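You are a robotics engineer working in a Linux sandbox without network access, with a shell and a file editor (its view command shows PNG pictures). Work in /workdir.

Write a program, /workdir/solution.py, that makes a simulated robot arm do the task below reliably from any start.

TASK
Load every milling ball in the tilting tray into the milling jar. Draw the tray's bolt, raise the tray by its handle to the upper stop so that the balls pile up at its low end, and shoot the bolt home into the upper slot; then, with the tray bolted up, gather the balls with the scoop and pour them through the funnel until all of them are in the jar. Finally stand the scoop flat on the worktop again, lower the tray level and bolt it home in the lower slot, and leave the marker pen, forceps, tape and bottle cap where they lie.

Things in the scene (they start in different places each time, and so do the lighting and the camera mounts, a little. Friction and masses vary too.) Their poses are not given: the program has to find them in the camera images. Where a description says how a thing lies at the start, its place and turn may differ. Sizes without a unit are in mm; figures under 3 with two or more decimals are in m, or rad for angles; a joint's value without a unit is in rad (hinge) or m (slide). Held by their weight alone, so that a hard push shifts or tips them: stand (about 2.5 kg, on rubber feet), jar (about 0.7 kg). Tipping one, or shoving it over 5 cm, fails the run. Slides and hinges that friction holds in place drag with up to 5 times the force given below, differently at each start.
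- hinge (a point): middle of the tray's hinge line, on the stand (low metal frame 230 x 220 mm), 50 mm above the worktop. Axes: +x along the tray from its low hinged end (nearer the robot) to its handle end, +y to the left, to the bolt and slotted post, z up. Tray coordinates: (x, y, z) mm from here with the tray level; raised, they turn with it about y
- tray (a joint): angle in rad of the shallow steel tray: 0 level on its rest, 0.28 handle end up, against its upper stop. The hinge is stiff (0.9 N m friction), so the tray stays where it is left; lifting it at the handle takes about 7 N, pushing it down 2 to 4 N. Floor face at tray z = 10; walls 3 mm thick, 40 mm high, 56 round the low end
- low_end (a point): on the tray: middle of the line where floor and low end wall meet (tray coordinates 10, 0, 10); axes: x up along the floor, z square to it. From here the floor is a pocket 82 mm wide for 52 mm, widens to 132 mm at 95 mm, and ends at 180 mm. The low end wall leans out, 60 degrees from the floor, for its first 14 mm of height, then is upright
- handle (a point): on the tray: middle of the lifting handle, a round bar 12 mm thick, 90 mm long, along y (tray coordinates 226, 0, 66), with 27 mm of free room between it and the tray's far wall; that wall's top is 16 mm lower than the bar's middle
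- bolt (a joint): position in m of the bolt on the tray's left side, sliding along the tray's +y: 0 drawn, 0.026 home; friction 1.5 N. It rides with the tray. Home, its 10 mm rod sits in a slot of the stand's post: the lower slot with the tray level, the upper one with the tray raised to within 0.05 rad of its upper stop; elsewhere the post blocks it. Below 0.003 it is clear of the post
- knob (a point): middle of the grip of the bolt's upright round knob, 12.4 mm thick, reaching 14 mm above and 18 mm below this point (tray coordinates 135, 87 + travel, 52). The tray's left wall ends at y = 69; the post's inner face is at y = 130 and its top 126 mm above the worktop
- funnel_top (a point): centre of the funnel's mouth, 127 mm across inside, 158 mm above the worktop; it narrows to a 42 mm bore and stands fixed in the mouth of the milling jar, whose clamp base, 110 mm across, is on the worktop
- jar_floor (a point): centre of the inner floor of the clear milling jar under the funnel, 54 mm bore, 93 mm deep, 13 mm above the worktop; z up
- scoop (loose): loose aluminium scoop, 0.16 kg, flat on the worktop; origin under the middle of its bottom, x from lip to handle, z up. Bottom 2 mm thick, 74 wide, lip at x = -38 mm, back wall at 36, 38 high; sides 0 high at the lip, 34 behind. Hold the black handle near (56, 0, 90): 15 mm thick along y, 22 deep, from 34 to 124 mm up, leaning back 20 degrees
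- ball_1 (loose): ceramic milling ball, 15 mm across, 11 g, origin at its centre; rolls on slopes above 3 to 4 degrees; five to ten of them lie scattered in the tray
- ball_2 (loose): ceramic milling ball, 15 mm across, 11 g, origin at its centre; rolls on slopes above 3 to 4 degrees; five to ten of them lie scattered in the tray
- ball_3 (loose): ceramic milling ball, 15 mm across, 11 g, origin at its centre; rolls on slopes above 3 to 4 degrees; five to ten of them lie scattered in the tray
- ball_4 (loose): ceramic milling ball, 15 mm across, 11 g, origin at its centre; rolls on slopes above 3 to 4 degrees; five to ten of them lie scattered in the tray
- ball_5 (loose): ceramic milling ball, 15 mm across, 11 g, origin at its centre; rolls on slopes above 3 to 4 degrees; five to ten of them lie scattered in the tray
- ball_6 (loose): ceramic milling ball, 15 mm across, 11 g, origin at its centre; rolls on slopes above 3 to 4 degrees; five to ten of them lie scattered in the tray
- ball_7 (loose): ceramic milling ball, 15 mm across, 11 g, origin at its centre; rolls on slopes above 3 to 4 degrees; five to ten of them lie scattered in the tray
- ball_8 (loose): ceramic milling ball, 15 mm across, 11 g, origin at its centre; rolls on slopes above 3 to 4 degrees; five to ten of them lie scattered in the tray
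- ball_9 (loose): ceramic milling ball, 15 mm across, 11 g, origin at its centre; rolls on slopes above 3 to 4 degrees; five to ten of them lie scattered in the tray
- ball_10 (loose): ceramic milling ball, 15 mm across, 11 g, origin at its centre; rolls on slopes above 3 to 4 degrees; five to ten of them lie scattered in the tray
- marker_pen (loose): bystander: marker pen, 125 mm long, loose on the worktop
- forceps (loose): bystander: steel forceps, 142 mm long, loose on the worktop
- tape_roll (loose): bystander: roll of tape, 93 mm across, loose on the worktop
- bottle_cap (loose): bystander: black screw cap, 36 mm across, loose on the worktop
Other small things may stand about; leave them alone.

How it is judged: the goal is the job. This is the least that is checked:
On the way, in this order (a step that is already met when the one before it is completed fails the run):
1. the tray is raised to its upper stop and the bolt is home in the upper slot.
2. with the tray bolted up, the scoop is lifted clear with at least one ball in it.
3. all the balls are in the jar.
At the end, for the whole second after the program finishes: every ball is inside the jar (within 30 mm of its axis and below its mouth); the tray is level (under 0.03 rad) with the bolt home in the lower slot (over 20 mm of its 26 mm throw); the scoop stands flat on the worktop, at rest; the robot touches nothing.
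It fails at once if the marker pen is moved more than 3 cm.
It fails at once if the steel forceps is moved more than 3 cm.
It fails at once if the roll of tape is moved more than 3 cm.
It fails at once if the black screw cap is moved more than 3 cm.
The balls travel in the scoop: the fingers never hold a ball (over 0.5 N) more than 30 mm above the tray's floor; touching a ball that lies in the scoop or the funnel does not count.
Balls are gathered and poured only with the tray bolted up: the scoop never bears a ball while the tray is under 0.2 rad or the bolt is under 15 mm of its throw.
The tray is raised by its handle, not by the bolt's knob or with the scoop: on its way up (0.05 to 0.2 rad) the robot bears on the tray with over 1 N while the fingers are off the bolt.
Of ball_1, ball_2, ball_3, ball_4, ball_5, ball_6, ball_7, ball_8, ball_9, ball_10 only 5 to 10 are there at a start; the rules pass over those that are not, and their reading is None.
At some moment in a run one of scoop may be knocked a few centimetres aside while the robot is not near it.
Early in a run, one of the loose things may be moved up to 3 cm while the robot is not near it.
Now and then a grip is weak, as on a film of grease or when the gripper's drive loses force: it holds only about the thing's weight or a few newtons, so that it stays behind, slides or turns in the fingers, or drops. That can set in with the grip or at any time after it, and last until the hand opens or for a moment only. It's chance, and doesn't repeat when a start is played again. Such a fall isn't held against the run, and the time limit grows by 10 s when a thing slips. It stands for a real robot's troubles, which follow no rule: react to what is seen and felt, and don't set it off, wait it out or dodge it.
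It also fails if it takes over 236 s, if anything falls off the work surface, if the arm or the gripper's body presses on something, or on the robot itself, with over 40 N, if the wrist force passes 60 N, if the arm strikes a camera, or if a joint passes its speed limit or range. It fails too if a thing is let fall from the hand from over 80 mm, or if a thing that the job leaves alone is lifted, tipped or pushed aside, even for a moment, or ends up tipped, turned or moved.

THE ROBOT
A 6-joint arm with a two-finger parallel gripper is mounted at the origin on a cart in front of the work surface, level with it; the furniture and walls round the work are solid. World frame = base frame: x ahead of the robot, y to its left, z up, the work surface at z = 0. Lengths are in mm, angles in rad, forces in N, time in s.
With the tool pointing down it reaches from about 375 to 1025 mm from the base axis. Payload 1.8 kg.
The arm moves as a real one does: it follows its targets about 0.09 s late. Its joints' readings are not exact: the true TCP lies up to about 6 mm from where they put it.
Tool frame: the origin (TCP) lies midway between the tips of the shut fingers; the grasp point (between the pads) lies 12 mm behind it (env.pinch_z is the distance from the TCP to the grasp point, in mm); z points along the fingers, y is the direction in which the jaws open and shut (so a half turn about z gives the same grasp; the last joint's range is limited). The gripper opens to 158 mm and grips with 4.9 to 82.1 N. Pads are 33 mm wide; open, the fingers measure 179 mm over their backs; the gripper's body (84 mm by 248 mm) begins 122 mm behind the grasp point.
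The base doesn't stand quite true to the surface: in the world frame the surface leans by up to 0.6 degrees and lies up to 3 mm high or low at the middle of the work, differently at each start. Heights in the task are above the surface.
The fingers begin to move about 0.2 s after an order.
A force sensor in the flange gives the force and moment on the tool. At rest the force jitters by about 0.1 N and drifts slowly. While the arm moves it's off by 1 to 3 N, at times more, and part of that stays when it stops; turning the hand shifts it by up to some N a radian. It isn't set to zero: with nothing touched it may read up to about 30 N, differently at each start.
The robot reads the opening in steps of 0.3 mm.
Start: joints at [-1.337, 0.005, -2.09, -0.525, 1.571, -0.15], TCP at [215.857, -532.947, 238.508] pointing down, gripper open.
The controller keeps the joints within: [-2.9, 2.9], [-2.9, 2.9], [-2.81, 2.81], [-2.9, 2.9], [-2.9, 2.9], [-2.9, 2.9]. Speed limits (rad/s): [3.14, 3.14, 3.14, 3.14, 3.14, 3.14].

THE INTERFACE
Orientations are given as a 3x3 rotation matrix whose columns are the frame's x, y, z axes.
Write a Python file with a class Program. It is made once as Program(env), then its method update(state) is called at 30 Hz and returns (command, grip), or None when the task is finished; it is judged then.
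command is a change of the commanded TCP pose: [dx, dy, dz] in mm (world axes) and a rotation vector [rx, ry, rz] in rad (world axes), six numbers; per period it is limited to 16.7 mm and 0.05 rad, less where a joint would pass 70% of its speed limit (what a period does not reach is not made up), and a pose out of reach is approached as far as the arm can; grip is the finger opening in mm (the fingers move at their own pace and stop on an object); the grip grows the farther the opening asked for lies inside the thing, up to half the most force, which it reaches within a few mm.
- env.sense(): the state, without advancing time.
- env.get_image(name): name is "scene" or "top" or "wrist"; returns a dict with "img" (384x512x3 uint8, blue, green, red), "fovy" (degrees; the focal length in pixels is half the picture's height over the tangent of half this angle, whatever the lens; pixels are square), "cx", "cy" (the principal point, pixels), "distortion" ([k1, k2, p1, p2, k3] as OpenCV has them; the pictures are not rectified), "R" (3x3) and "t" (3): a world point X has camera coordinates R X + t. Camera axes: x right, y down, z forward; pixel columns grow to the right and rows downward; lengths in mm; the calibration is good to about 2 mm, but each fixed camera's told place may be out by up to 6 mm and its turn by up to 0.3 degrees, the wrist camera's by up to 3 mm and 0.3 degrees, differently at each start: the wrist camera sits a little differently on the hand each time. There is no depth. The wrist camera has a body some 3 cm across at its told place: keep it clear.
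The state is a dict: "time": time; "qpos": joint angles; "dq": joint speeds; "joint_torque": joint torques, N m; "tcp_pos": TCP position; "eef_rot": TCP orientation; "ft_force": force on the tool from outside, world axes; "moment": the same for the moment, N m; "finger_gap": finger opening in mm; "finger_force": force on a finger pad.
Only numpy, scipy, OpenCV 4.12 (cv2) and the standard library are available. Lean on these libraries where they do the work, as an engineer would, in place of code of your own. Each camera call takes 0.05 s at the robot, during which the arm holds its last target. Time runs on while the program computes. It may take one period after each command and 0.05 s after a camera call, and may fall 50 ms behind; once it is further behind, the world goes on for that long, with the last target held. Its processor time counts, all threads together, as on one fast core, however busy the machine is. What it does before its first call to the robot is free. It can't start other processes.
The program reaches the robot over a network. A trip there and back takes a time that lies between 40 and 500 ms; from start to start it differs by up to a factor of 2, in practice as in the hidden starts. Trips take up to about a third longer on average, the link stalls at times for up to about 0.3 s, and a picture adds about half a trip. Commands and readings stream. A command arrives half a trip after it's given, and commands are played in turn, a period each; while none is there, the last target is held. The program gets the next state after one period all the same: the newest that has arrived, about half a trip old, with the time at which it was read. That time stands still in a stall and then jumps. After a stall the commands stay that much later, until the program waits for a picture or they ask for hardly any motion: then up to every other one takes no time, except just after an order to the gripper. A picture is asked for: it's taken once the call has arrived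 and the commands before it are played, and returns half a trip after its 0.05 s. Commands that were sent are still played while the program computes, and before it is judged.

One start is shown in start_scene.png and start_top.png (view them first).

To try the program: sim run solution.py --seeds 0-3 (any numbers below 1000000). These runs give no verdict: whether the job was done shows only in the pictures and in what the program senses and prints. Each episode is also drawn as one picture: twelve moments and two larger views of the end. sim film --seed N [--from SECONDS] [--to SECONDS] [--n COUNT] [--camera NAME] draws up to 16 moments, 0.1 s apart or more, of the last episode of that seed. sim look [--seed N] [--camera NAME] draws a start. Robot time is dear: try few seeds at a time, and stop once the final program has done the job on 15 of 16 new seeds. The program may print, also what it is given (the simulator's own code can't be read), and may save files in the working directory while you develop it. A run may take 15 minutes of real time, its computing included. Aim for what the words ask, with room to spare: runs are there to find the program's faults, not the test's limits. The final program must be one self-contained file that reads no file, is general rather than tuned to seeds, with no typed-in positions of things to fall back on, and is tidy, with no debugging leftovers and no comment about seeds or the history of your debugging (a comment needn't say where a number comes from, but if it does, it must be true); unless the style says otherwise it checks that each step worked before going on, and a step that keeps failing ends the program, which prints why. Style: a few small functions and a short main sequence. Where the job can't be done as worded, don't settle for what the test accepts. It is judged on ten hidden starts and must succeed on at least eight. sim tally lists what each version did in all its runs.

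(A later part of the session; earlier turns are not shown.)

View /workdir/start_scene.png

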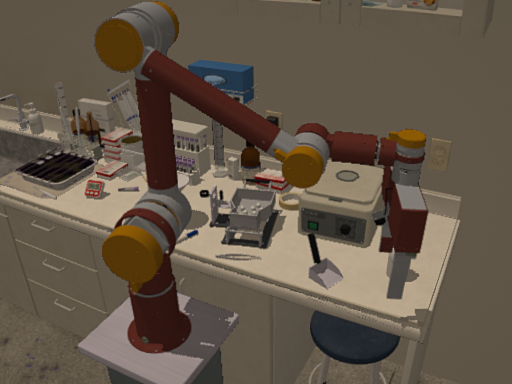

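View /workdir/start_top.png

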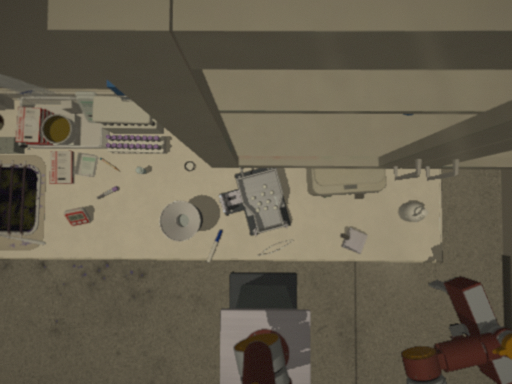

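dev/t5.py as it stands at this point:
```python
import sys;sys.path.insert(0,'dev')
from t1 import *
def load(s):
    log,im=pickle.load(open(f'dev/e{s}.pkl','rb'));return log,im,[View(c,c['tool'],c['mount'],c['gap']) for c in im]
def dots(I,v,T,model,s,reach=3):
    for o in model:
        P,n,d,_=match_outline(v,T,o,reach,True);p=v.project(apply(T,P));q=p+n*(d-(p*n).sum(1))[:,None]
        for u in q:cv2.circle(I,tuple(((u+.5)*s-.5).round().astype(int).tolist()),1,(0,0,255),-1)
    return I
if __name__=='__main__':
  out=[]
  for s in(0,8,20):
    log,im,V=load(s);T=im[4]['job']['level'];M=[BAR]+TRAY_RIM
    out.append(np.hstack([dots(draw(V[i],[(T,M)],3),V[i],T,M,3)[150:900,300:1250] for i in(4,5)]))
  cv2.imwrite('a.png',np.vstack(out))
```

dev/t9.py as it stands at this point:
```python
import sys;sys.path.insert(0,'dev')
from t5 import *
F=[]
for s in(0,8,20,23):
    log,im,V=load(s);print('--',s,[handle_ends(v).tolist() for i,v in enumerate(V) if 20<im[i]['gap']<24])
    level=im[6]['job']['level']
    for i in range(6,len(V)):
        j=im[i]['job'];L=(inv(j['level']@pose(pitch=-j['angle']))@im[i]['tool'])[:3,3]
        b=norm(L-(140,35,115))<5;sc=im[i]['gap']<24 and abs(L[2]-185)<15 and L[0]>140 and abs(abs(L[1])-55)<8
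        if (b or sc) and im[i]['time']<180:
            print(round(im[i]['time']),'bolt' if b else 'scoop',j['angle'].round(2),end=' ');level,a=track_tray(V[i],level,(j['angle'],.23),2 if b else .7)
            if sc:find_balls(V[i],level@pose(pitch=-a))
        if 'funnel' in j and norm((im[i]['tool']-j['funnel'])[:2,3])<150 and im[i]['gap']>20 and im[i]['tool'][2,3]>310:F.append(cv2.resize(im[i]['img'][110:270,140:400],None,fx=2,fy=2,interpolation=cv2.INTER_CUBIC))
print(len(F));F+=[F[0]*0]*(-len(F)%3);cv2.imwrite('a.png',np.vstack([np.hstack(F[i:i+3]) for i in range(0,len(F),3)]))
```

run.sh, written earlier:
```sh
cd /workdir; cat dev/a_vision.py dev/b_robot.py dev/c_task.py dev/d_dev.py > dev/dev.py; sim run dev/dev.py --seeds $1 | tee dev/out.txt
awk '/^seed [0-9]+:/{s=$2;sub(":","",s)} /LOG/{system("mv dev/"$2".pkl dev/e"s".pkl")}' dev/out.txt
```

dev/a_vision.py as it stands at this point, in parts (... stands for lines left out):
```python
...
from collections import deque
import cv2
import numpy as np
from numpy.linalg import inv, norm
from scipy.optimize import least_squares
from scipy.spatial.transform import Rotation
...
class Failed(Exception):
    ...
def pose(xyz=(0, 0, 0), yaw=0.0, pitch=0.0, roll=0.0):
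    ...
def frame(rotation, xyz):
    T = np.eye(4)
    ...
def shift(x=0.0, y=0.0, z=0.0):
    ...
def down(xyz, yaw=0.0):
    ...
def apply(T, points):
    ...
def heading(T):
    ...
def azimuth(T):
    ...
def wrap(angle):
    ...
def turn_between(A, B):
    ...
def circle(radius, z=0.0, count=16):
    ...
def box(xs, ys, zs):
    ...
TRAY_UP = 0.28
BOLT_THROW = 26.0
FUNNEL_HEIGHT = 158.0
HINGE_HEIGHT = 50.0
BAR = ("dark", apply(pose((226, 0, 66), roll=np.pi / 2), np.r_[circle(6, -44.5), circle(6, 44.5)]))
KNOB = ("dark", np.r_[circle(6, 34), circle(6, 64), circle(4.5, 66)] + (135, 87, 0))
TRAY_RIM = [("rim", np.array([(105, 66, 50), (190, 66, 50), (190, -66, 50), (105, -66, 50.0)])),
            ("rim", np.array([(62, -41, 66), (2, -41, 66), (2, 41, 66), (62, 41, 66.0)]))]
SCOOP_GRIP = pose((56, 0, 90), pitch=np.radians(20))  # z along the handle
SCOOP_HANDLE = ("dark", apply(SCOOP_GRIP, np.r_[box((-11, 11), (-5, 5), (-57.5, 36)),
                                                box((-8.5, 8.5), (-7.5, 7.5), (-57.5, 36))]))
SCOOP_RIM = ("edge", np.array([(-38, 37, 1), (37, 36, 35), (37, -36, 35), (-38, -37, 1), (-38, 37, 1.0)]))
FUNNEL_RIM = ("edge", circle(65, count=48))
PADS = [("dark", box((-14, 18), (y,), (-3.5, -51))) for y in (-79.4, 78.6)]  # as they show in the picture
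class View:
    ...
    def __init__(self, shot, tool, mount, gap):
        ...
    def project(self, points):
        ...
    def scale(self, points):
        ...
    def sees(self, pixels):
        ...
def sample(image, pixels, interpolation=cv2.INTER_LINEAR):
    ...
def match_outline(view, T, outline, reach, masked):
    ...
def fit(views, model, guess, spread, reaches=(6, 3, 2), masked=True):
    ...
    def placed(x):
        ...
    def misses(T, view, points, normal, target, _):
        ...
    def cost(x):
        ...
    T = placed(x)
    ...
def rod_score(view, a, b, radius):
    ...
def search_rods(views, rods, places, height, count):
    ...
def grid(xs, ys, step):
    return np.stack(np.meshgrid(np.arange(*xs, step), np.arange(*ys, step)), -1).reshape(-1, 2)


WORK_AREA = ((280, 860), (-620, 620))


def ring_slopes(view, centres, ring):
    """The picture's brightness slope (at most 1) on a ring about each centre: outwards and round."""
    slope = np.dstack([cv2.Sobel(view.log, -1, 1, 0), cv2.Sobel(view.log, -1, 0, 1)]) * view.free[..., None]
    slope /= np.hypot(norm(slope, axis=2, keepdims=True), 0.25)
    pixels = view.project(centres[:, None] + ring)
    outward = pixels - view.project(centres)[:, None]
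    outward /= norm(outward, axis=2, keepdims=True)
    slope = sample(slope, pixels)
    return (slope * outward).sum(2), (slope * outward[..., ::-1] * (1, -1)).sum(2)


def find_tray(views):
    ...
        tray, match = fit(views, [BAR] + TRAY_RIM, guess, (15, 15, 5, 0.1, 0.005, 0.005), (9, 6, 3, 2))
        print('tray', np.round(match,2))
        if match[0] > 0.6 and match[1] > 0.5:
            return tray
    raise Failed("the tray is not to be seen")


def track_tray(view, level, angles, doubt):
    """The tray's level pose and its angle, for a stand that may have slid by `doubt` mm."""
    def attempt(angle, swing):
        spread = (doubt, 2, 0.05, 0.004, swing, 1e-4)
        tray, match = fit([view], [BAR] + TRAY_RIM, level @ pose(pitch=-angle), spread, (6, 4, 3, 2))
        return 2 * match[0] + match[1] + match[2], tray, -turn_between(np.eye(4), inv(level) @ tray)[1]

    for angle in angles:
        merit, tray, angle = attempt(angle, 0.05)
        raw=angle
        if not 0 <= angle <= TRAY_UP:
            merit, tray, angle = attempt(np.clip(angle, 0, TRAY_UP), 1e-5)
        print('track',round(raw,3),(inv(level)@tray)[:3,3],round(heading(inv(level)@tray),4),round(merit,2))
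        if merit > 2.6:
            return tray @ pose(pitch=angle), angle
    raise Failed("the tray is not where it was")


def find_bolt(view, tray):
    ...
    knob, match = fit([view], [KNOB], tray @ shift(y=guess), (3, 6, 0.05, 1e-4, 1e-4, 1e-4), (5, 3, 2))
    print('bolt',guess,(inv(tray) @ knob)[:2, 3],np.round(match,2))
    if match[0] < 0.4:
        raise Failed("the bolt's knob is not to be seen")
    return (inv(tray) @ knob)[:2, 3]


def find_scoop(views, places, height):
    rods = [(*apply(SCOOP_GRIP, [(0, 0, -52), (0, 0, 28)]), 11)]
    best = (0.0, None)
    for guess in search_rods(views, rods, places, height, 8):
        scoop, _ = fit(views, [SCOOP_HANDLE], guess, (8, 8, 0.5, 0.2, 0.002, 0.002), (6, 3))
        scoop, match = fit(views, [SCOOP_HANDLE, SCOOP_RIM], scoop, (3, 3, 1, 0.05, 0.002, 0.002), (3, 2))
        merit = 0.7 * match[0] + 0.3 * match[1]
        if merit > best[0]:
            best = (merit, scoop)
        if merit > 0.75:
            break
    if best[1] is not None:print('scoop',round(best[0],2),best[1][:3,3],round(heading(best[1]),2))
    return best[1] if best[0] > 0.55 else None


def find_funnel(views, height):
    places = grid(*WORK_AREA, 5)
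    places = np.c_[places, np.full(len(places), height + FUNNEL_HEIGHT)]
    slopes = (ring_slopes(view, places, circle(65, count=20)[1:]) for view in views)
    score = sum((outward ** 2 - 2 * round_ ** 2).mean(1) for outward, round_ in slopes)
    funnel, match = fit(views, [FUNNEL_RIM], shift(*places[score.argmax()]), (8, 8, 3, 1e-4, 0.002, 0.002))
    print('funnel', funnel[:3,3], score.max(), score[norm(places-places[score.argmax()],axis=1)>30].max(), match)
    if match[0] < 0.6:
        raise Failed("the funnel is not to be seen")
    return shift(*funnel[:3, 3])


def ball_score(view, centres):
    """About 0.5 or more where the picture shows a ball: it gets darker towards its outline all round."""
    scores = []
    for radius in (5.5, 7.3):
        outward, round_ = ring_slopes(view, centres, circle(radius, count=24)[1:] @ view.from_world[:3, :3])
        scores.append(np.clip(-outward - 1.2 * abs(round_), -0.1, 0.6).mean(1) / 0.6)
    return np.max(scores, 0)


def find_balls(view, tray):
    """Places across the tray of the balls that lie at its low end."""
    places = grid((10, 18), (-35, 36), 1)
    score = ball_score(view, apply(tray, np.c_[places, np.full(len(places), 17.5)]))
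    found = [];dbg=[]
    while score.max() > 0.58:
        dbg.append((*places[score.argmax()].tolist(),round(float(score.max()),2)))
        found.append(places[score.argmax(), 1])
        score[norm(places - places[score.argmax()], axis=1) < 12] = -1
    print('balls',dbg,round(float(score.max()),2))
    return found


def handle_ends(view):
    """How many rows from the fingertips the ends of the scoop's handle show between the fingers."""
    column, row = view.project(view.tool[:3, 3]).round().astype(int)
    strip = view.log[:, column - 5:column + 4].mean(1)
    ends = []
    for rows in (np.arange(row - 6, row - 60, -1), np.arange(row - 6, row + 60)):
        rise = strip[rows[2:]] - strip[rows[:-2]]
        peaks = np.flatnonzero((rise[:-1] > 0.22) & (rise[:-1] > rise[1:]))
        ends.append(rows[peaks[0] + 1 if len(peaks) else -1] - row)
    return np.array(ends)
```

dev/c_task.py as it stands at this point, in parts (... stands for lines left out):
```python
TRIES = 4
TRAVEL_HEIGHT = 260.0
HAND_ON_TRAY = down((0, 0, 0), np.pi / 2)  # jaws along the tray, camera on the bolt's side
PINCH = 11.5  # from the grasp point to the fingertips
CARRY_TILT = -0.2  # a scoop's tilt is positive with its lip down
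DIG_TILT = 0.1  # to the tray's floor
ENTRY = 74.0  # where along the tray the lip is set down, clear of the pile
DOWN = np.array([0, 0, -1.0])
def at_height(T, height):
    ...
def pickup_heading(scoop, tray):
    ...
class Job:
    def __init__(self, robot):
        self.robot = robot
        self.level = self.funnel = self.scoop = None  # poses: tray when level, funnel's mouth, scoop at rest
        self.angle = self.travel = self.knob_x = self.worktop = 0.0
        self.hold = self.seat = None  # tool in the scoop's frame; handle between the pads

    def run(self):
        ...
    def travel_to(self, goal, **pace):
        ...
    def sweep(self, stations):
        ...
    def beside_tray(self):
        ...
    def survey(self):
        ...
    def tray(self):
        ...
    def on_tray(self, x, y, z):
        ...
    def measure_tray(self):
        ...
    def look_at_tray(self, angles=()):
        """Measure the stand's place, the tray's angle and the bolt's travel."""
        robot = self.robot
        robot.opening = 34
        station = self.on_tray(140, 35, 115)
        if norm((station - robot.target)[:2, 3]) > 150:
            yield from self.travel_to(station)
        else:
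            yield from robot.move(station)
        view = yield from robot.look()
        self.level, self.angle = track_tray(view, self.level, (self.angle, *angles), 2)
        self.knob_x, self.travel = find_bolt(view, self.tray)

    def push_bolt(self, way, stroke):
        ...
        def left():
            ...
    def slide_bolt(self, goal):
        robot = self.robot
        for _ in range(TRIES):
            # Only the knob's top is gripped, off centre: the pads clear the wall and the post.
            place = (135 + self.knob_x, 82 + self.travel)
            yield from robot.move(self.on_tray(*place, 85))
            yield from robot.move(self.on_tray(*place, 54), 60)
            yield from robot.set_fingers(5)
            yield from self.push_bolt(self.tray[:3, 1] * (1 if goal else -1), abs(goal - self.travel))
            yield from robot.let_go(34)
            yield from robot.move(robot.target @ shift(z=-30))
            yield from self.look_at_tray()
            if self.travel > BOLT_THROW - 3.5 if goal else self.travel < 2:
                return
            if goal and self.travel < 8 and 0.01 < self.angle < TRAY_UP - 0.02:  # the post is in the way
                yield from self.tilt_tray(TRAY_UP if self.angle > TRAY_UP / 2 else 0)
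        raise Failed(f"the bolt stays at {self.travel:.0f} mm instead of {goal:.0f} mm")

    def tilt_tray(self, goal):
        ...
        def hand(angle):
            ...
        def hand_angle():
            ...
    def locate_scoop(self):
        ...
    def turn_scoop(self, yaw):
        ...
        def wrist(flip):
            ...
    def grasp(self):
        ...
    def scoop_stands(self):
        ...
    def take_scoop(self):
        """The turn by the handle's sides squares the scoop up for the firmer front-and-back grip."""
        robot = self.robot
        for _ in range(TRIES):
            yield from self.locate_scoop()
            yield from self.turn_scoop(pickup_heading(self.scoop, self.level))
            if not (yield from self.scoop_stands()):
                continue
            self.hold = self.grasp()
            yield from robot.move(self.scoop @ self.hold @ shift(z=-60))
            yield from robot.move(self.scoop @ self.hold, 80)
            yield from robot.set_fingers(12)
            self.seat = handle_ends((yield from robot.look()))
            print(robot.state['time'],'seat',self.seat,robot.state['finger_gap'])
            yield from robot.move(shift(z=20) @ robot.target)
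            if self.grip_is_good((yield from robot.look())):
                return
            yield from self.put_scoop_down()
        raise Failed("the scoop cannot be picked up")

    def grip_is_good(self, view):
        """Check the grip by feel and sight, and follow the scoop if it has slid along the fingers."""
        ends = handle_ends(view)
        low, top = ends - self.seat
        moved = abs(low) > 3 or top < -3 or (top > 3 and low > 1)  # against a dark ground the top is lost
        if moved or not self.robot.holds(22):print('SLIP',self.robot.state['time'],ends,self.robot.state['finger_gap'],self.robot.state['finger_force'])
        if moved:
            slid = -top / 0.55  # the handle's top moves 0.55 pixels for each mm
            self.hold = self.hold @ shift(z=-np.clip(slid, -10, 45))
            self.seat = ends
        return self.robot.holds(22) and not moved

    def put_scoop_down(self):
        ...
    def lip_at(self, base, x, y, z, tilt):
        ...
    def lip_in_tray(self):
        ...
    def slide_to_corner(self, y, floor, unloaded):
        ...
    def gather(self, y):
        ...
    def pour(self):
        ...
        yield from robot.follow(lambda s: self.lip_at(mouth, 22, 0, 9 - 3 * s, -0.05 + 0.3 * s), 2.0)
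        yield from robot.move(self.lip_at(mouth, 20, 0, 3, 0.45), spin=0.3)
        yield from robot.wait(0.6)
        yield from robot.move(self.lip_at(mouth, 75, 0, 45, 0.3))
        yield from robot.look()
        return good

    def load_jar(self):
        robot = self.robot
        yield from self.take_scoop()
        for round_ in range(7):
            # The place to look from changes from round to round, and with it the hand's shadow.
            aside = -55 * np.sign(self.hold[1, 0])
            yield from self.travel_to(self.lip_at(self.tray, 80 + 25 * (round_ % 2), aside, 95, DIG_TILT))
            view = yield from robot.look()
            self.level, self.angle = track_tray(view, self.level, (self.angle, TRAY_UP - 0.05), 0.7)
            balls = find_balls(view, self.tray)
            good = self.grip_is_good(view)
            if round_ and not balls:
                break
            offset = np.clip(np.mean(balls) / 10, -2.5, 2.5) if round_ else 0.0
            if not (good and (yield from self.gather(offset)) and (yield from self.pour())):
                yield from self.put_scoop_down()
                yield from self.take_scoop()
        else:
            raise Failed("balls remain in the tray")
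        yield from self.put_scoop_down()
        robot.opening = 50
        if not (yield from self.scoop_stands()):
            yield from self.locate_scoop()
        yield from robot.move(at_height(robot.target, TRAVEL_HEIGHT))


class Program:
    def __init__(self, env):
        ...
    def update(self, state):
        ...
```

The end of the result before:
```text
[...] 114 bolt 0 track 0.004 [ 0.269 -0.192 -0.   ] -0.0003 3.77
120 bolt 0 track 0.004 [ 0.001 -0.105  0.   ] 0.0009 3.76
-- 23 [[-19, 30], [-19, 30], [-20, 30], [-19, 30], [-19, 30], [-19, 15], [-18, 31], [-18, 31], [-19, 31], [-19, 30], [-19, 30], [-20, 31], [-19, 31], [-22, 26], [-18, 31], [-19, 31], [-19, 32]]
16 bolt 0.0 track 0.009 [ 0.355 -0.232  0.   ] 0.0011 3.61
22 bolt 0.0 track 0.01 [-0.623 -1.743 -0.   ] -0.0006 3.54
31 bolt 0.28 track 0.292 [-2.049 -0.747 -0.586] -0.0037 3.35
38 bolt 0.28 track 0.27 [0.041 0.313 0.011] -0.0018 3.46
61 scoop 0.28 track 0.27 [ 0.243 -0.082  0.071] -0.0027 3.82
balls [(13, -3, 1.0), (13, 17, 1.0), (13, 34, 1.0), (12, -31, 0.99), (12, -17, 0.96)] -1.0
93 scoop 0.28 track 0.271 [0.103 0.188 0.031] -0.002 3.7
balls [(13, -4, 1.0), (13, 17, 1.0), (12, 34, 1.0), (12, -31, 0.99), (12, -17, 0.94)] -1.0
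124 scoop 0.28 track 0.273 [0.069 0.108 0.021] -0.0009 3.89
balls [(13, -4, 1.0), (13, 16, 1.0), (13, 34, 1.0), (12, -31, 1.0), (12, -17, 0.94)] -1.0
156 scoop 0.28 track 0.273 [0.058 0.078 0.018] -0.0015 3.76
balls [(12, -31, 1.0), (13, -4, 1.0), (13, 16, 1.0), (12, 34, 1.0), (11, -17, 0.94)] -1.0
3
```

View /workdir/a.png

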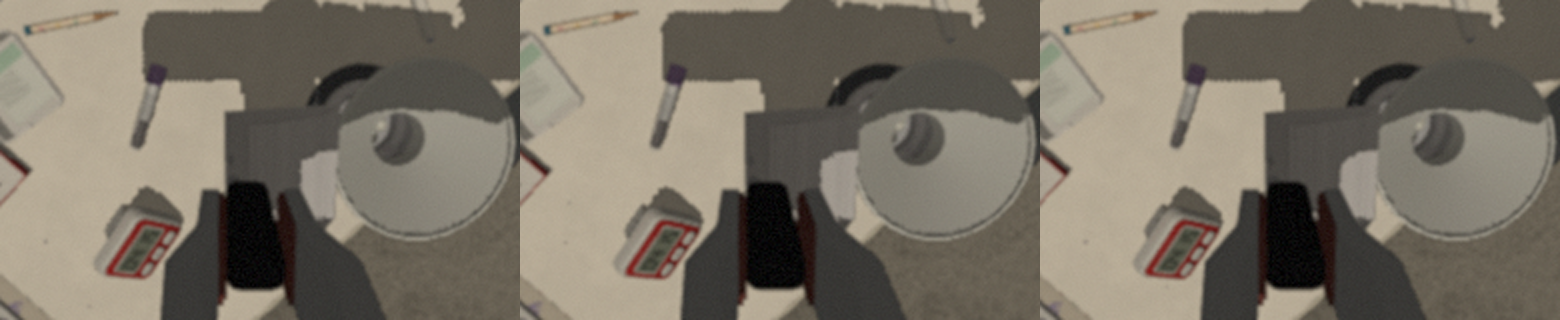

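```bash
cd /workdir; cat > dev/t10.py <<'E'
import sys;sys.path.insert(0,'dev')
from t5 import *
def two(view,level,angle):
    tray,m0=fit([view],[BAR],level@pose(pitch=-angle),(4,4,.05,.003,1e-5,1e-4),(7,4,2))
    for _ in range(2):
        k,m=fit([view],[KNOB],tray@shift(y=tr[0]),(4,6,.05,1e-4,1e-4,1e-4),(5,3,2));tr[0]=(inv(tray)@k)[1,3]
        tray,m=fit([view],[BAR,('dark',KNOB[1]+(0,tr[0],0))],tray,(4,4,.05,.003,.05,1e-4),(3,2))
    t2,m2=fit([view],[BAR,('dark',KNOB[1]+(0,tr[0],0))]+TRAY_RIM,tray,(.3,.5,.05,.003,.003,1e-4),(1.5,))
    return tray,-turn_between(np.eye(4),inv(level)@tray)[1],m,m2,(inv(tray)@t2)[:2,3],heading(inv(tray)@t2)
out=[]
for s in(0,8,20,23):
    log,im,V=load(s);level=im[6]['job']['level'];k=0;print(s)
    for i in range(6,len(V)):
        j=im[i]['job'];T=j['level']@pose(pitch=-j['angle']);L=(inv(T)@im[i]['tool'])[:3,3]
        if norm(L-(140,35,115))<5:
            tr=[[24,0,0,26,26,0,0,26][k]];k+=1;tray,a,m,m2,d,h=two(V[i],level,j['angle']);print(round(im[i]['time']),round(a,3),(inv(level)@tray)[:3,3],round(tr[0],1),np.round(m,2),np.round(m2,2),d,round(h,4));level=tray@pose(pitch=a)
        if s in(0,8) and im[i]['gap']<24 and abs(L[2]-185)<15 and L[0]>140 and abs(abs(L[1])-55)<8:
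            g=np.stack(np.meshgrid(np.arange(-10,50,.25),np.arange(50,-50,-.25)),-1);P=np.dstack([g,np.full(g.shape[:2],17.5)])
            I=(255*(sample(V[i].colour,V[i].project(apply(T,P)),cv2.INTER_CUBIC).clip(0,255)/255)**.7).astype('uint8');Q=P[::4,::4]
            S=ball_score(V[i],apply(T,Q.reshape(-1,3))).reshape(Q.shape[:2]);out.append(np.vstack([I,cv2.resize(np.dstack([(S.clip(0,1)*255).astype('uint8')]*3),None,fx=4,fy=4)]))
cv2.imwrite('a.png',np.hstack(out))
E
python3 dev/t10.py
```

View /workdir/a.png

```text
0
16 -0.0 [ 0.14 -2.72  0.  ] 25.2 [0.98 1.  ] [0.96 1.   0.32 0.4 ] [-0.088  0.025] 0.0
22 -0.0 [-1.187 -0.957 -0.   ] 1.7 [1.  0.9] [1.   0.86 0.31 0.48] [-0.098  0.063] 0.0002
32 0.28 [-1.149 -1.332 -0.33 ] 2.4 [1. 1.] [1.   1.   0.31 0.46] [-0.029 -0.017] -0.0001
38 0.26 [0.007 0.548 0.002] 28.1 [1. 1.] [0.94 1.   0.36 0.38] [-0.037  0.015] 0.0001
148 0.226 [-0.017  1.326 -0.015] 26.8 [0.89 1.  ] [0.85 1.   1.   0.51] [-0.041  0.282] 0.0007
154 0.231 [-0.575 -0.177 -0.172] 0.2 [0.89 1.  ] [0.89 1.   1.   0.5 ] [-0.019  0.221] 0.0008
8
16 0.006 [ 0.148 -1.577 -0.   ] 24.0 [1. 1.] [1.   1.   0.37 0.64] [-0.062  0.09 ] 0.0
22 0.002 [ 0.018 -0.353  0.   ] 1.8 [1. 1.] [0.98 1.   0.35 0.62] [-0.117  0.12 ] 0.0001
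32 0.284 [0.171 0.509 0.049] 1.5 [0.96 0.95] [0.98 0.95 0.35 0.63] [-0.052  0.146] 0.0
38 0.288 [-0.871  1.121 -0.251] 27.7 [1. 1.] [1.   1.   0.39 0.71] [-0.037  0.111] 0.0003
129 0.256 [-0.081  0.987 -0.023] 26.3 [0.98 1.  ] [0.92 1.   0.86 0.76] [0.018 0.174] 0.0012
135 0.253 [0.035 0.228 0.009] 0.3 [1. 1.] [0.93 1.   0.97 0.72] [0.014 0.097] 0.0009
144 0.004 [-0.471 -1.153  0.   ] 1.3 [1. 1.] [0.96 1.   0.34 0.7 ] [-0.1    0.141] 0.0001
150 0.01 [-0.486  0.913 -0.   ] 27.4 [1. 1.] [1.   1.   0.36 0.76] [-0.018  0.015] 0.0004
20
16 0.001 [ 0.224 -1.451  0.   ] 25.8 [1. 1.] [0.98 1.   1.   0.64] [0.    0.367] 0.0013
22 0.001 [-1.81  -2.855 -0.   ] 1.5 [1. 1.] [1.   1.   1.   0.66] [0.014 0.252] 0.0006
31 0.277 [-1.66  -1.116 -0.478] 1.9 [1. 1.] [0.98 1.   0.86 0.49] [0.017 0.214] 0.0007
37 0.268 [0.079 0.014 0.023] 28.4 [1. 1.] [1.  1.  1.  0.5] [-0.022  0.306] 0.0011
99 0.255 [0.006 1.196 0.001] 27.1 [0.98 1.  ] [0.94 1.   0.83 0.64] [-0.003  0.165] -0.0002
105 0.261 [-1.286 -2.123 -0.37 ] 0.9 [1. 1.] [0.96 1.   1.   0.71] [0.045 0.164] 0.0004
114 0.002 [ 0.465 -0.793  0.   ] 1.5 [1. 1.] [1.   1.   1.   0.68] [-0.07   0.262] 0.0008
120 0.003 [-0.025 -0.393  0.   ] 28.1 [1. 1.] [1.   1.   1.   0.64] [-0.053  0.351] 0.0012
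23
16 0.004 [ 0.49 -2.58  0.  ] 25.7 [1.   0.95] [1.   0.95 0.32 0.48] [-0.101  0.044] 0.0001
22 0.004 [-0.682 -1.75  -0.   ] 1.4 [0.96 1.  ] [0.96 1.   0.31 0.54] [-0.084  0.061] 0.0001
31 0.279 [-1.858 -2.185 -0.534] 2.4 [1. 1.] [0.98 1.   0.3  0.42] [-0.083  0.002] -0.0001
38 0.257 [0.025 0.417 0.007] 28.0 [1. 1.] [1.   1.   0.32 0.41] [-0.085 -0.001] -0.0003
```

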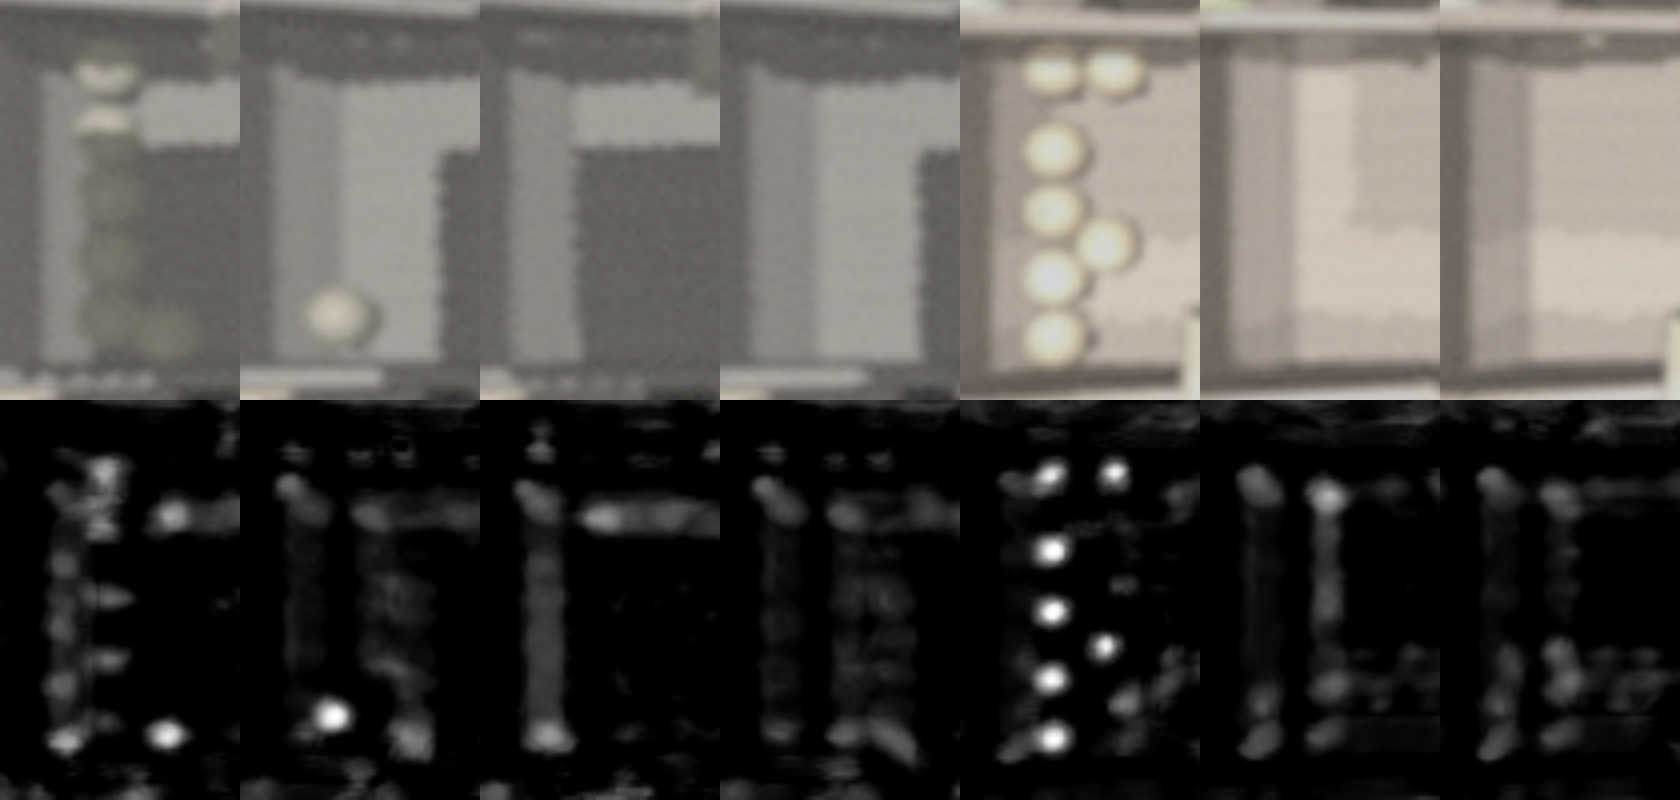

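```bash
cd /workdir; python3 - <<'E'
s=open('dev/a_vision.py').read()
s=s.replace('''def ring_slopes(view, centres, ring):
    """The picture's brightness slope (at most 1) on a ring about each centre: outwards and round."""
    slope = np.dstack([cv2.Sobel(view.log, -1, 1, 0), cv2.Sobel(view.log, -1, 0, 1)])''','''def ring_slopes(view, image, centres, ring):
    """An image's slope (at most 1) on a ring about each centre: outwards and round."""
    slope = np.dstack([cv2.Sobel(image, -1, 1, 0), cv2.Sobel(image, -1, 0, 1)])''').replace("ring_slopes(view, places,","ring_slopes(view, view.log, places,")
a=s.index('def ball_score');b=s.index('def handle_ends')
s=s[:a]+'''def ball_score(view, centres):
    """Near 1 where the picture shows a ball: a round spot that is brighter or yellower than the steel."""
    blue, green, red = cv2.split(cv2.GaussianBlur(view.colour, (0, 0), 1.1) + 10)
    yellow = 3 * np.log((red + green) / blue)
    scores = []
    for image, radius in ((view.log, 5.5), (view.log, 7.3), (yellow, 7.0)):
        ring = circle(radius, count=24)[1:] @ view.from_world[:3, :3]
        outward, round_ = ring_slopes(view, image, centres, ring)
        scores.append(np.clip(-outward - 1.2 * abs(round_), -0.1, 0.6).mean(1) / 0.6)
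    return np.max(scores, 0)


def find_balls(view, tray):
    """Places across the tray of what may be balls at its low end wall, and the best one's score."""
    places = grid((11.5, 17), (-35, 36), 1)
    score = ball_score(view, apply(tray, np.c_[places, np.full(len(places), 17.5)]))
    found, best = [], score.max();dbg=[]
    while score.max() > 0.75 * best > 0:
        dbg.append((*places[score.argmax()].tolist(),round(float(score.max()),2)))
        found.append(places[score.argmax(), 1])
        score[abs(places[:, 1] - found[-1]) < 12] = -1
    print('balls',dbg)
    return found, best


'''+s[b:]
a=s.index('def track_tray');b=s.index('def find_scoop')
s=s[:a]+'''def tray_angle(level, tray):
    return -turn_between(np.eye(4), inv(level) @ tray)[1]


def find_bolt(view, tray):
    """The bolt's travel, roughly."""
    travels = np.arange(-3, BOLT_THROW + 4)
    ends = np.array([apply(tray, [(135, 87 + t, 44), (135, 87 + t, 62)]) for t in travels])
    return travels[rod_score(view, ends[:, 0], ends[:, 1], 6).argmax()]


def track_tray(view, level, angles):
    """From the bolt's side: the tray's level pose (the stand may have slid), its angle and the bolt's travel."""
    for angle in angles:
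        tray, _ = fit([view], [BAR_FROM_LEFT], level @ pose(pitch=-angle), (4, 4, 0.05, 0.003, 1e-5, 1e-5), (8, 4, 2))
        travel = find_bolt(view, tray)
        for _ in range(2):
            knob, _ = fit([view], [KNOB], tray @ shift(y=travel), (4, 6, 0.05, 1e-5, 1e-5, 1e-5), (5, 3, 2))
            travel = (inv(tray) @ knob)[1, 3]
            model = [BAR_FROM_LEFT, ("dark", KNOB[1] + (0, travel, 0))]
            tray, match = fit([view], model, tray, (4, 4, 0.05, 0.003, 0.05, 1e-5), (4, 2))
        angle = tray_angle(level, tray)
        print('track',round(angle,3),(inv(level)@tray)[:3,3],round(heading(inv(level)@tray),4),'travel',round(travel,1),np.round(match,2))
        if min(match) > 0.65 and norm((tray - level)[:3, 3]) < 8:
            return tray @ pose(pitch=angle), angle, travel
    raise Failed("the tray's handle and the bolt's knob are not to be seen")


'''+s[b:]
s=s.replace('KNOB = (','BAR_FROM_LEFT = ("dark", np.minimum(BAR[1], (np.inf, 43, np.inf)))  # its bracket hides the near end\nKNOB = (')
open('dev/a_vision.py','w').write(s)

s=open('dev/c_task.py').read()
s=s.replace("""        self.level, self.angle = track_tray(view, self.level, (self.angle, *angles), 2)
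        self.knob_x, self.travel = find_bolt(view, self.tray)
""","""        self.level, self.angle, self.travel = track_tray(view, self.level, (self.angle, *angles))
""").replace("self.travel = self.knob_x = ","self.travel = ").replace("(135 + self.knob_x, 82 + self.travel)","(135, 82 + self.travel)")
s=s.replace("""            yield from self.push_bolt(self.tray[:3, 1] * (1 if goal else -1), abs(goal - self.travel))
""","""            rise = 0.06 if self.angle > TRAY_UP / 2 else 0  # keeps the raised tray against its stop
            way = self.tray[:3, :3] @ (0, 1 if goal else -1, rise)
            yield from self.push_bolt(way, abs(goal - self.travel))
""")
s=s.replace("""        moved = abs(low) > 3 or top < -3 or (top > 3 and low > 1)  # against a dark ground the top is lost
""","""        if abs(top - 2.3 * low) > 8:  # sheen or a dark ground can fake the top end, but not the low one
            top = 2.3 * low
        moved = max(abs(low), abs(top)) > 3
""").replace("self.seat = ends","self.seat = self.seat + (low, top)")
a=s.index('    def load_jar');b=s.index('        else:\n            raise Failed("balls remain')
s=s[:a]+'''    def look_in_tray(self, round_):
        """The place to look from changes from round to round, and with it the hand's shadow."""
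        aside = -55 * np.sign(self.hold[1, 0])
        yield from self.travel_to(self.lip_at(self.tray, 80 + 25 * (round_ % 2), aside, 95, DIG_TILT))
        view = yield from self.robot.look()
        tray, match = fit([view], [BAR] + TRAY_RIM, self.tray, (0.7, 2, 0.05, 0.004, 0.04, 1e-5), (4, 3, 2))
        print('in tray',round(tray_angle(self.level, tray),3),(inv(self.level)@tray)[:3,3],np.round(match,2))
        if match[0] > 0.6:
            self.angle = tray_angle(self.level, tray)
            self.level = tray @ pose(pitch=self.angle)
        return view

    def load_jar(self):
        yield from self.take_scoop()
        poured, in_doubt = False, False
        for round_ in range(7):
            view = yield from self.look_in_tray(round_)
            balls, score = find_balls(view, self.tray)
            good = self.grip_is_good(view)
            if poured and score < (0.75 if in_doubt else 0.48):  # a doubtful spot is scooped once
                break
            aim = np.clip(np.mean(balls) / 10, -2.5, 2.5) if poured else 0.0
            if good and (yield from self.gather(aim)):
                in_doubt = poured and score < 0.75
                good, poured = (yield from self.pour()), True
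            else:
                good = False
            if not good:
                yield from self.put_scoop_down()
                yield from self.take_scoop()
'''+s[b:]
s=s.replace("""        yield from self.put_scoop_down()
        robot.opening = 50
        if not (yield from self.scoop_stands()):
            yield from self.locate_scoop()
        yield from robot.move(at_height(robot.target, TRAVEL_HEIGHT))
""","""        yield from self.put_scoop_down()
        if not (yield from self.scoop_stands()):
            yield from self.locate_scoop()
""")
open('dev/c_task.py','w').write(s)
E
cat > dev/t9.py <<'E'
import sys;sys.path.insert(0,'dev')
from t5 import *
for s in(0,8,20,23):
    log,im,V=load(s);print('--',s)
    for i in range(6,len(V)-1):
        j=im[i+1]['job'];T=j['level']@pose(pitch=-j['angle']);L=(inv(T)@im[i]['tool'])[:3,3]
        if im[i]['gap']<24 and abs(L[2]-185)<15 and L[0]>140 and abs(abs(L[1])-55)<8 and im[i]['time']<150:find_balls(V[i],T)
E
python3 dev/t9.py; time sh dev/run.sh 0,23,11,25
```

```text
-- 0
balls [(14.5, 34.0, 0.91)]
balls [(13.5, -30.0, 1.0)]
balls [(16.5, 21.0, 0.49)]
balls [(16.5, -34.0, 0.33), (16.5, 22.0, 0.31)]
-- 8
balls [(12.5, -34.0, 1.0), (12.5, -2.0, 1.0), (12.5, 13.0, 1.0), (12.5, -19.0, 1.0), (12.5, 32.0, 0.93)]
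balls [(16.5, 28.0, 0.34), (16.5, -34.0, 0.29)]
balls [(16.5, 27.0, 0.37), (16.5, -12.0, 0.35), (16.5, -34.0, 0.3)]
-- 20
balls [(13.5, 32.0, 1.0), (14.5, -20.0, 0.98), (13.5, 8.0, 0.94), (14.5, -6.0, 0.87)]
balls [(16.5, 23.0, 0.21)]
-- 23
balls [(12.5, -3.0, 1.0), (12.5, 17.0, 1.0), (12.5, 34.0, 1.0), (12.5, -31.0, 0.99), (11.5, -17.0, 0.96)]
balls [(12.5, -4.0, 1.0), (12.5, 17.0, 1.0), (12.5, 34.0, 1.0), (11.5, -31.0, 0.99), (11.5, -17.0, 0.93)]
balls [(12.5, -3.0, 1.0), (12.5, 16.0, 1.0), (12.5, 34.0, 1.0), (12.5, -31.0, 1.0), (11.5, -17.0, 0.93)]
seed 0: ran (124.46 s, 1.87 s of it while the program computed)
  peaks (forces smoothed over 0.04 s; joint_speed as a share of its limit): {'wrist_N': 15.84, 'joint_speed': 0.48}
  printed:
    LOG r44068
    pads [-2.554  0.029  0.733] [0.8714285714285714, 0.8918918918918919]
    tray [0.95 0.89 0.58]
    funnel [409.978 434.901 165.39 ] 0.956548563099096 0.37740196479511634 [0.9398148148148148]
    scoop 0.8 [461.822 -81.344   4.768] 2.64
    sync [ 0.352 -2.006  1.397]
    level [443.786 151.029  58.487] [-0.261 -2.023  3.39 ] [-0.311  0.003  0.002] [0.97 0.98 0.84] touch -0.41332699056297884
    track 0.001 [ 0.161 -0.845  0.   ] -0.0004 travel 23.3 [1. 1.]
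    left 2.407475321568697 1.1631731931716573
    left 0.26265766062524776 True
    track 0.004 [-0.634 -0.647 -0.001] -0.0003 travel 0.1 [1.  0.9]
    hand angle 0.28543102184006247 True
    track 0.279 [-1.342 -1.775 -0.386] -0.0007 travel 1.0 [1. 1.]
    left 3.4101721800104876 -13.377398958055482
    left -0.3921686412172214 False
    track 0.273 [ 0.024 -0.005  0.007] -0.0007 travel 27.1 [0.98 1.  ]
    scoop 0.75 [ 477.304 -131.147    7.902] 2.85
    along [-1.111 -4.276  0.001] -0.001 [0.84 0.61]
    57.425 seat [-19  30] 21.84
    in tray 0.266 [0.277 1.69  0.076] [0.94 0.8  0.85]
    balls [(15.5, 34.0, 0.94), (14.5, 18.0, 0.76), (15.5, 2.0, 0.73)]
    70.2667 floor 2.996053518342963 y 0.0 0.0 corner [ 0.22  -0.117  3.426]
    in tray 0.254 [0.267 0.196 0.071] [1.   0.63 0.94]
    balls [(11.5, 35.0, 0.2)]
    put 0.5268354251682155
    along [-3.11  -1.441  0.004] 0.01 [0.78 0.53]
    track 0.259 [-0.655 -1.273 -0.17 ] -0.0003 travel 27.0 [0.98 1.  ]
    left 2.9502585035294686 -0.19850820095358518
    left 0.1203166090586123 False
    track 0.266 [-1.261 -0.391 -0.334] -0.0001 travel 0.2 [1.  0.9]
    hand angle 0.004293680901746366 True
    track 0.005 [0.262 0.089 0.   ] -0.0001 travel -0.1 [0.98 0.86]
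    left 3.139324520365335 -11.81845412629457
    left -0.7550101115362722 False
    track 0.006 [ 0.048 -0.082  0.   ] -0.0001 travel 26.2 [0.98 1.  ]
    Done: the balls are in the jar and the tray is bolted level.
seed 23: stopped at 79.30 s: the arm or the gripper's body pressed on something with over 40 N (gripper body/arm wrist3 on glove_dispenser_c0) (79.3 s, 1.31 s of it while the program computed)
  peaks (forces smoothed over 0.04 s; joint_speed as a share of its limit): {'wrist_N': 31.64, 'joint_speed': 1.0}
  printed:
    LOG r111205
    pads [-1.928 -0.301 -1.123] [0.9154929577464789, 0.96]
    tray [0.95 0.94 0.77]
    funnel [448.237 246.905 160.923] 0.9405445845600312 0.30871950314882096 [0.9312714776632303]
    scoop 0.78 [ 426.088 -156.756    6.503] 3.01
    sync [ 0.328 -1.915  1.4  ]
    level [507.892 127.778  58.023] [-0.095 -0.339  1.818] [-0.423 -0.005  0.   ] [1.   1.   0.82] touch -1.013473892995961
    track 0.004 [ 0.431 -1.123  0.   ] 0.0001 travel 24.4 [0.98 1.  ]
    left 2.256432336310354 -2.5877108630443666
    left 0.686119463751055 True
    track 0.005 [-0.285 -0.421 -0.001] -0.0 travel -0.2 [0.98 1.  ]
    hand angle 0.290082740015371 True
    track 0.278 [-2.174 -2.566 -0.625] -0.001 travel 0.9 [1. 1.]
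    left 1.9833111619233712 -6.656155315170912
    left -0.44779664417320575 False
    track 0.273 [-0.819  1.55  -0.234] -0.0004 travel 26.1 [1. 1.]
    scoop 0.82 [ 368.59  -156.751    6.75 ] 3.09
    along [ 1.345 -4.086 -0.006] -0.034 [0.91 0.49]
    58.875 seat [-19  30] 21.84
    in tray 0.282 [0.079 1.349 0.024] [0.99 0.89 0.69]
    balls [(12.5, -3.0, 1.0), (12.5, 17.0, 1.0), (12.5, 35.0, 1.0), (12.5, -30.0, 1.0), (11.5, -16.0, 0.98)]
    71.9417 floor 1.2938839747580868 y 0.0 0.0 corner [-0.514 -0.11   2.846]
seed 11: ran (128.51 s, 2.06 s of it while the program computed)
  peaks (forces smoothed over 0.04 s; joint_speed as a share of its limit): {'wrist_N': 18.53, 'joint_speed': 0.46}
  printed:
    LOG r64598
    pads [-3.298  0.512  1.946] [0.8840579710144928, 0.9452054794520548]
    tray [0.96 0.9  0.74]
    funnel [ 393.58  -201.576  157.257] 0.9309195375583523 0.3827261717423066 [0.9315789473684211]
    scoop 0.8 [379.899 245.446  -1.34 ] -3.05
    sync [ 0.277 -1.914  1.384]
    level [441.628  71.146  50.141] [-0.287  0.775  1.053] [ 0.316 -0.004 -0.002] [0.99 1.   0.86] touch 1.0893298616723825
    track 0.003 [-0.534 -0.07  -0.   ] 0.0001 travel 23.0 [1. 1.]
    left 2.2895190084706805 -17.423792081602336
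    left -0.20105556263511204 False
    track 0.001 [ 0.031  0.383 -0.   ] -0.0001 travel -0.2 [1. 1.]
    hand angle 0.2851146924382643 True
    track 0.284 [-0.149  0.37  -0.043] 0.0003 travel -0.6 [1. 1.]
    left 2.6452531844974665 1.551325030062462
    left -0.2716662753043231 False
    track 0.292 [-1.522  2.833 -0.444] 0.0015 travel 25.0 [1. 1.]
    scoop 0.67 [366.226 276.955   0.698] 3.02
    along [ 2.392  5.172 -0.003] -0.006 [0.91 0.88]
    60.7667 seat [-20  29] 21.84
    in tray 0.265 [-0.006 -1.208 -0.004] [1.   0.89 0.92]
    balls [(16.5, -30.0, 1.0), (16.5, -14.0, 1.0), (16.5, 9.0, 1.0), (15.5, 26.0, 1.0)]
    73.35 floor 2.647730629151619 y 0.0 0.0 corner [-0.856 -0.137  2.998]
    in tray 0.259 [ 0.041 -0.131  0.008] [1.   0.81 0.91]
    balls [(11.5, 15.0, 0.31), (11.5, -35.0, 0.28)]
    put 0.47154148395057405
    along [-3.263  2.286 -0.002] -0.006 [0.84 0.82]
    track 0.273 [ 0.071 -0.053  0.019] 0.0008 travel 25.8 [0.96 1.  ]
    left 2.4404783923999958 -18.105980170124546
    left -0.22281382630142943 False
    track 0.278 [-1.207 -2.627 -0.338] -0.0002 travel 1.1 [1. 1.]
    hand angle 0.01118929384109943 True
    track 0.009 [-0.104 -0.152  0.   ] 0.0003 travel 1.4 [1. 1.]
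    left 2.4345863155173646 2.544084493329543
    left -0.24182456374469652 False
    track 0.015 [-0.587  1.579 -0.006] 0.0009 travel 25.0 [1. 1.]
    Done: the balls are in the jar and the tray is bolted level.
seed 25: ran (152.77 s, 2.01 s of it while the program computed)
  peaks (forces smoothed over 0.04 s; joint_speed as a share of its limit): {'wrist_N': 16.24, 'joint_speed': 0.54}
  printed:
    LOG r9134
    pads [-2.085 -2.682  0.868] [0.9285714285714286, 0.9315068493150684]
    tray [0.92 0.89 0.66]
    funnel [379.207 331.203 158.766] 1.1667698089565604 0.40120690763741684 [0.9518072289156626]
    scoop 0.78 [ 396.488 -195.641    3.479] 0.55
    sync [ 0.438 -1.975  1.402]
    level [442.501 -19.257  54.816] [-1.384 -1.908  1.205] [-0.041 -0.001 -0.001] [0.96 0.78 0.67] touch -0.2814062285557384
    track -0.0 [-0.64  -0.372 -0.   ] -0.0003 travel 23.0 [0.98 1.  ]
    left 2.895453892539088 2.6621323491842204
    left 0.21016720585142679 False
    track 0.001 [-0.009  0.175  0.   ] 0.0 travel -0.1 [0.98 1.  ]
    hand angle 0.28355286861898427 True
    track 0.282 [-0.846 -0.343 -0.243] -0.0003 travel 0.1 [1. 1.]
    left 3.1418212367463916 -10.578008508854424
    left -0.29259143618512695 False
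    track 0.295 [-3.014  2.338 -0.873] 0.001 travel 25.4 [0.98 1.  ]
    scoop 0.79 [ 393.715 -197.722    4.084] 0.53
    along [-0.968 -3.01   0.004] -0.005 [0.76 0.79]
    59.2 seat [-19  14] 21.84
    in tray 0.27 [ 0.544 -1.278  0.167] [1.   0.75 0.85]
    balls [(15.5, -35.0, 1.0), (14.5, -3.0, 1.0), (14.5, 12.0, 1.0), (14.5, -19.0, 0.99), (15.5, 33.0, 0.89)]
    72.3083 floor 0.865666171639063 y 0.0 0.0 corner [-1.317 -0.005  1.255]
    in tray 0.264 [ 0.076 -0.472  0.021] [1.   0.72 0.89]
    balls [(11.5, 28.0, 0.59)]
    97.9333 floor 0.5925850994006439 y 2.5 2.3690292285789654 corner [-1.328  0.048  1.185]
    in tray 0.255 [ 0.311 -0.063  0.085] [1.   0.74 0.92]
    balls [(11.5, 28.0, 0.35)]
    put 0.42867029655991473
    along [-3.32  -2.405  0.005] -0.009 [0.87 0.79]
    track 0.265 [-0.79   0.447 -0.206] 0.0002 travel 25.9 [0.98 1.  ]
    left 2.6774822815023676 1.8617588811837813
    left 0.326071617160558 False
    track 0.275 [-1.436 -0.106 -0.39 ] 0.0005 travel -0.8 [1. 1.]
    hand angle 0.013522512138229498 True
    track 0.013 [-0.735 -0.278  0.   ] 0.0007 travel -0.3 [0.96 1.  ]
    left -1.1005562986749773 -10.077977598317663
    left -1.6074438786430605 False
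    track 0.02 [-1.609  1.856 -0.021] 0.0014 travel 24.9 [0.96 1.  ]
    Done: the balls are in the jar and the tray is bolted level.
seed 0 drawn, picture: /workdir/pics/film_23_0.png
seed 11 drawn, picture: /workdir/pics/film_23_11.png
seed 23 drawn, picture: /workdir/pics/film_23_23.png
seed 25 drawn, picture: /workdir/pics/film_23_25.png
4 run

real	5m4.429s
user	0m0.075s
sys	0m0.019s
```

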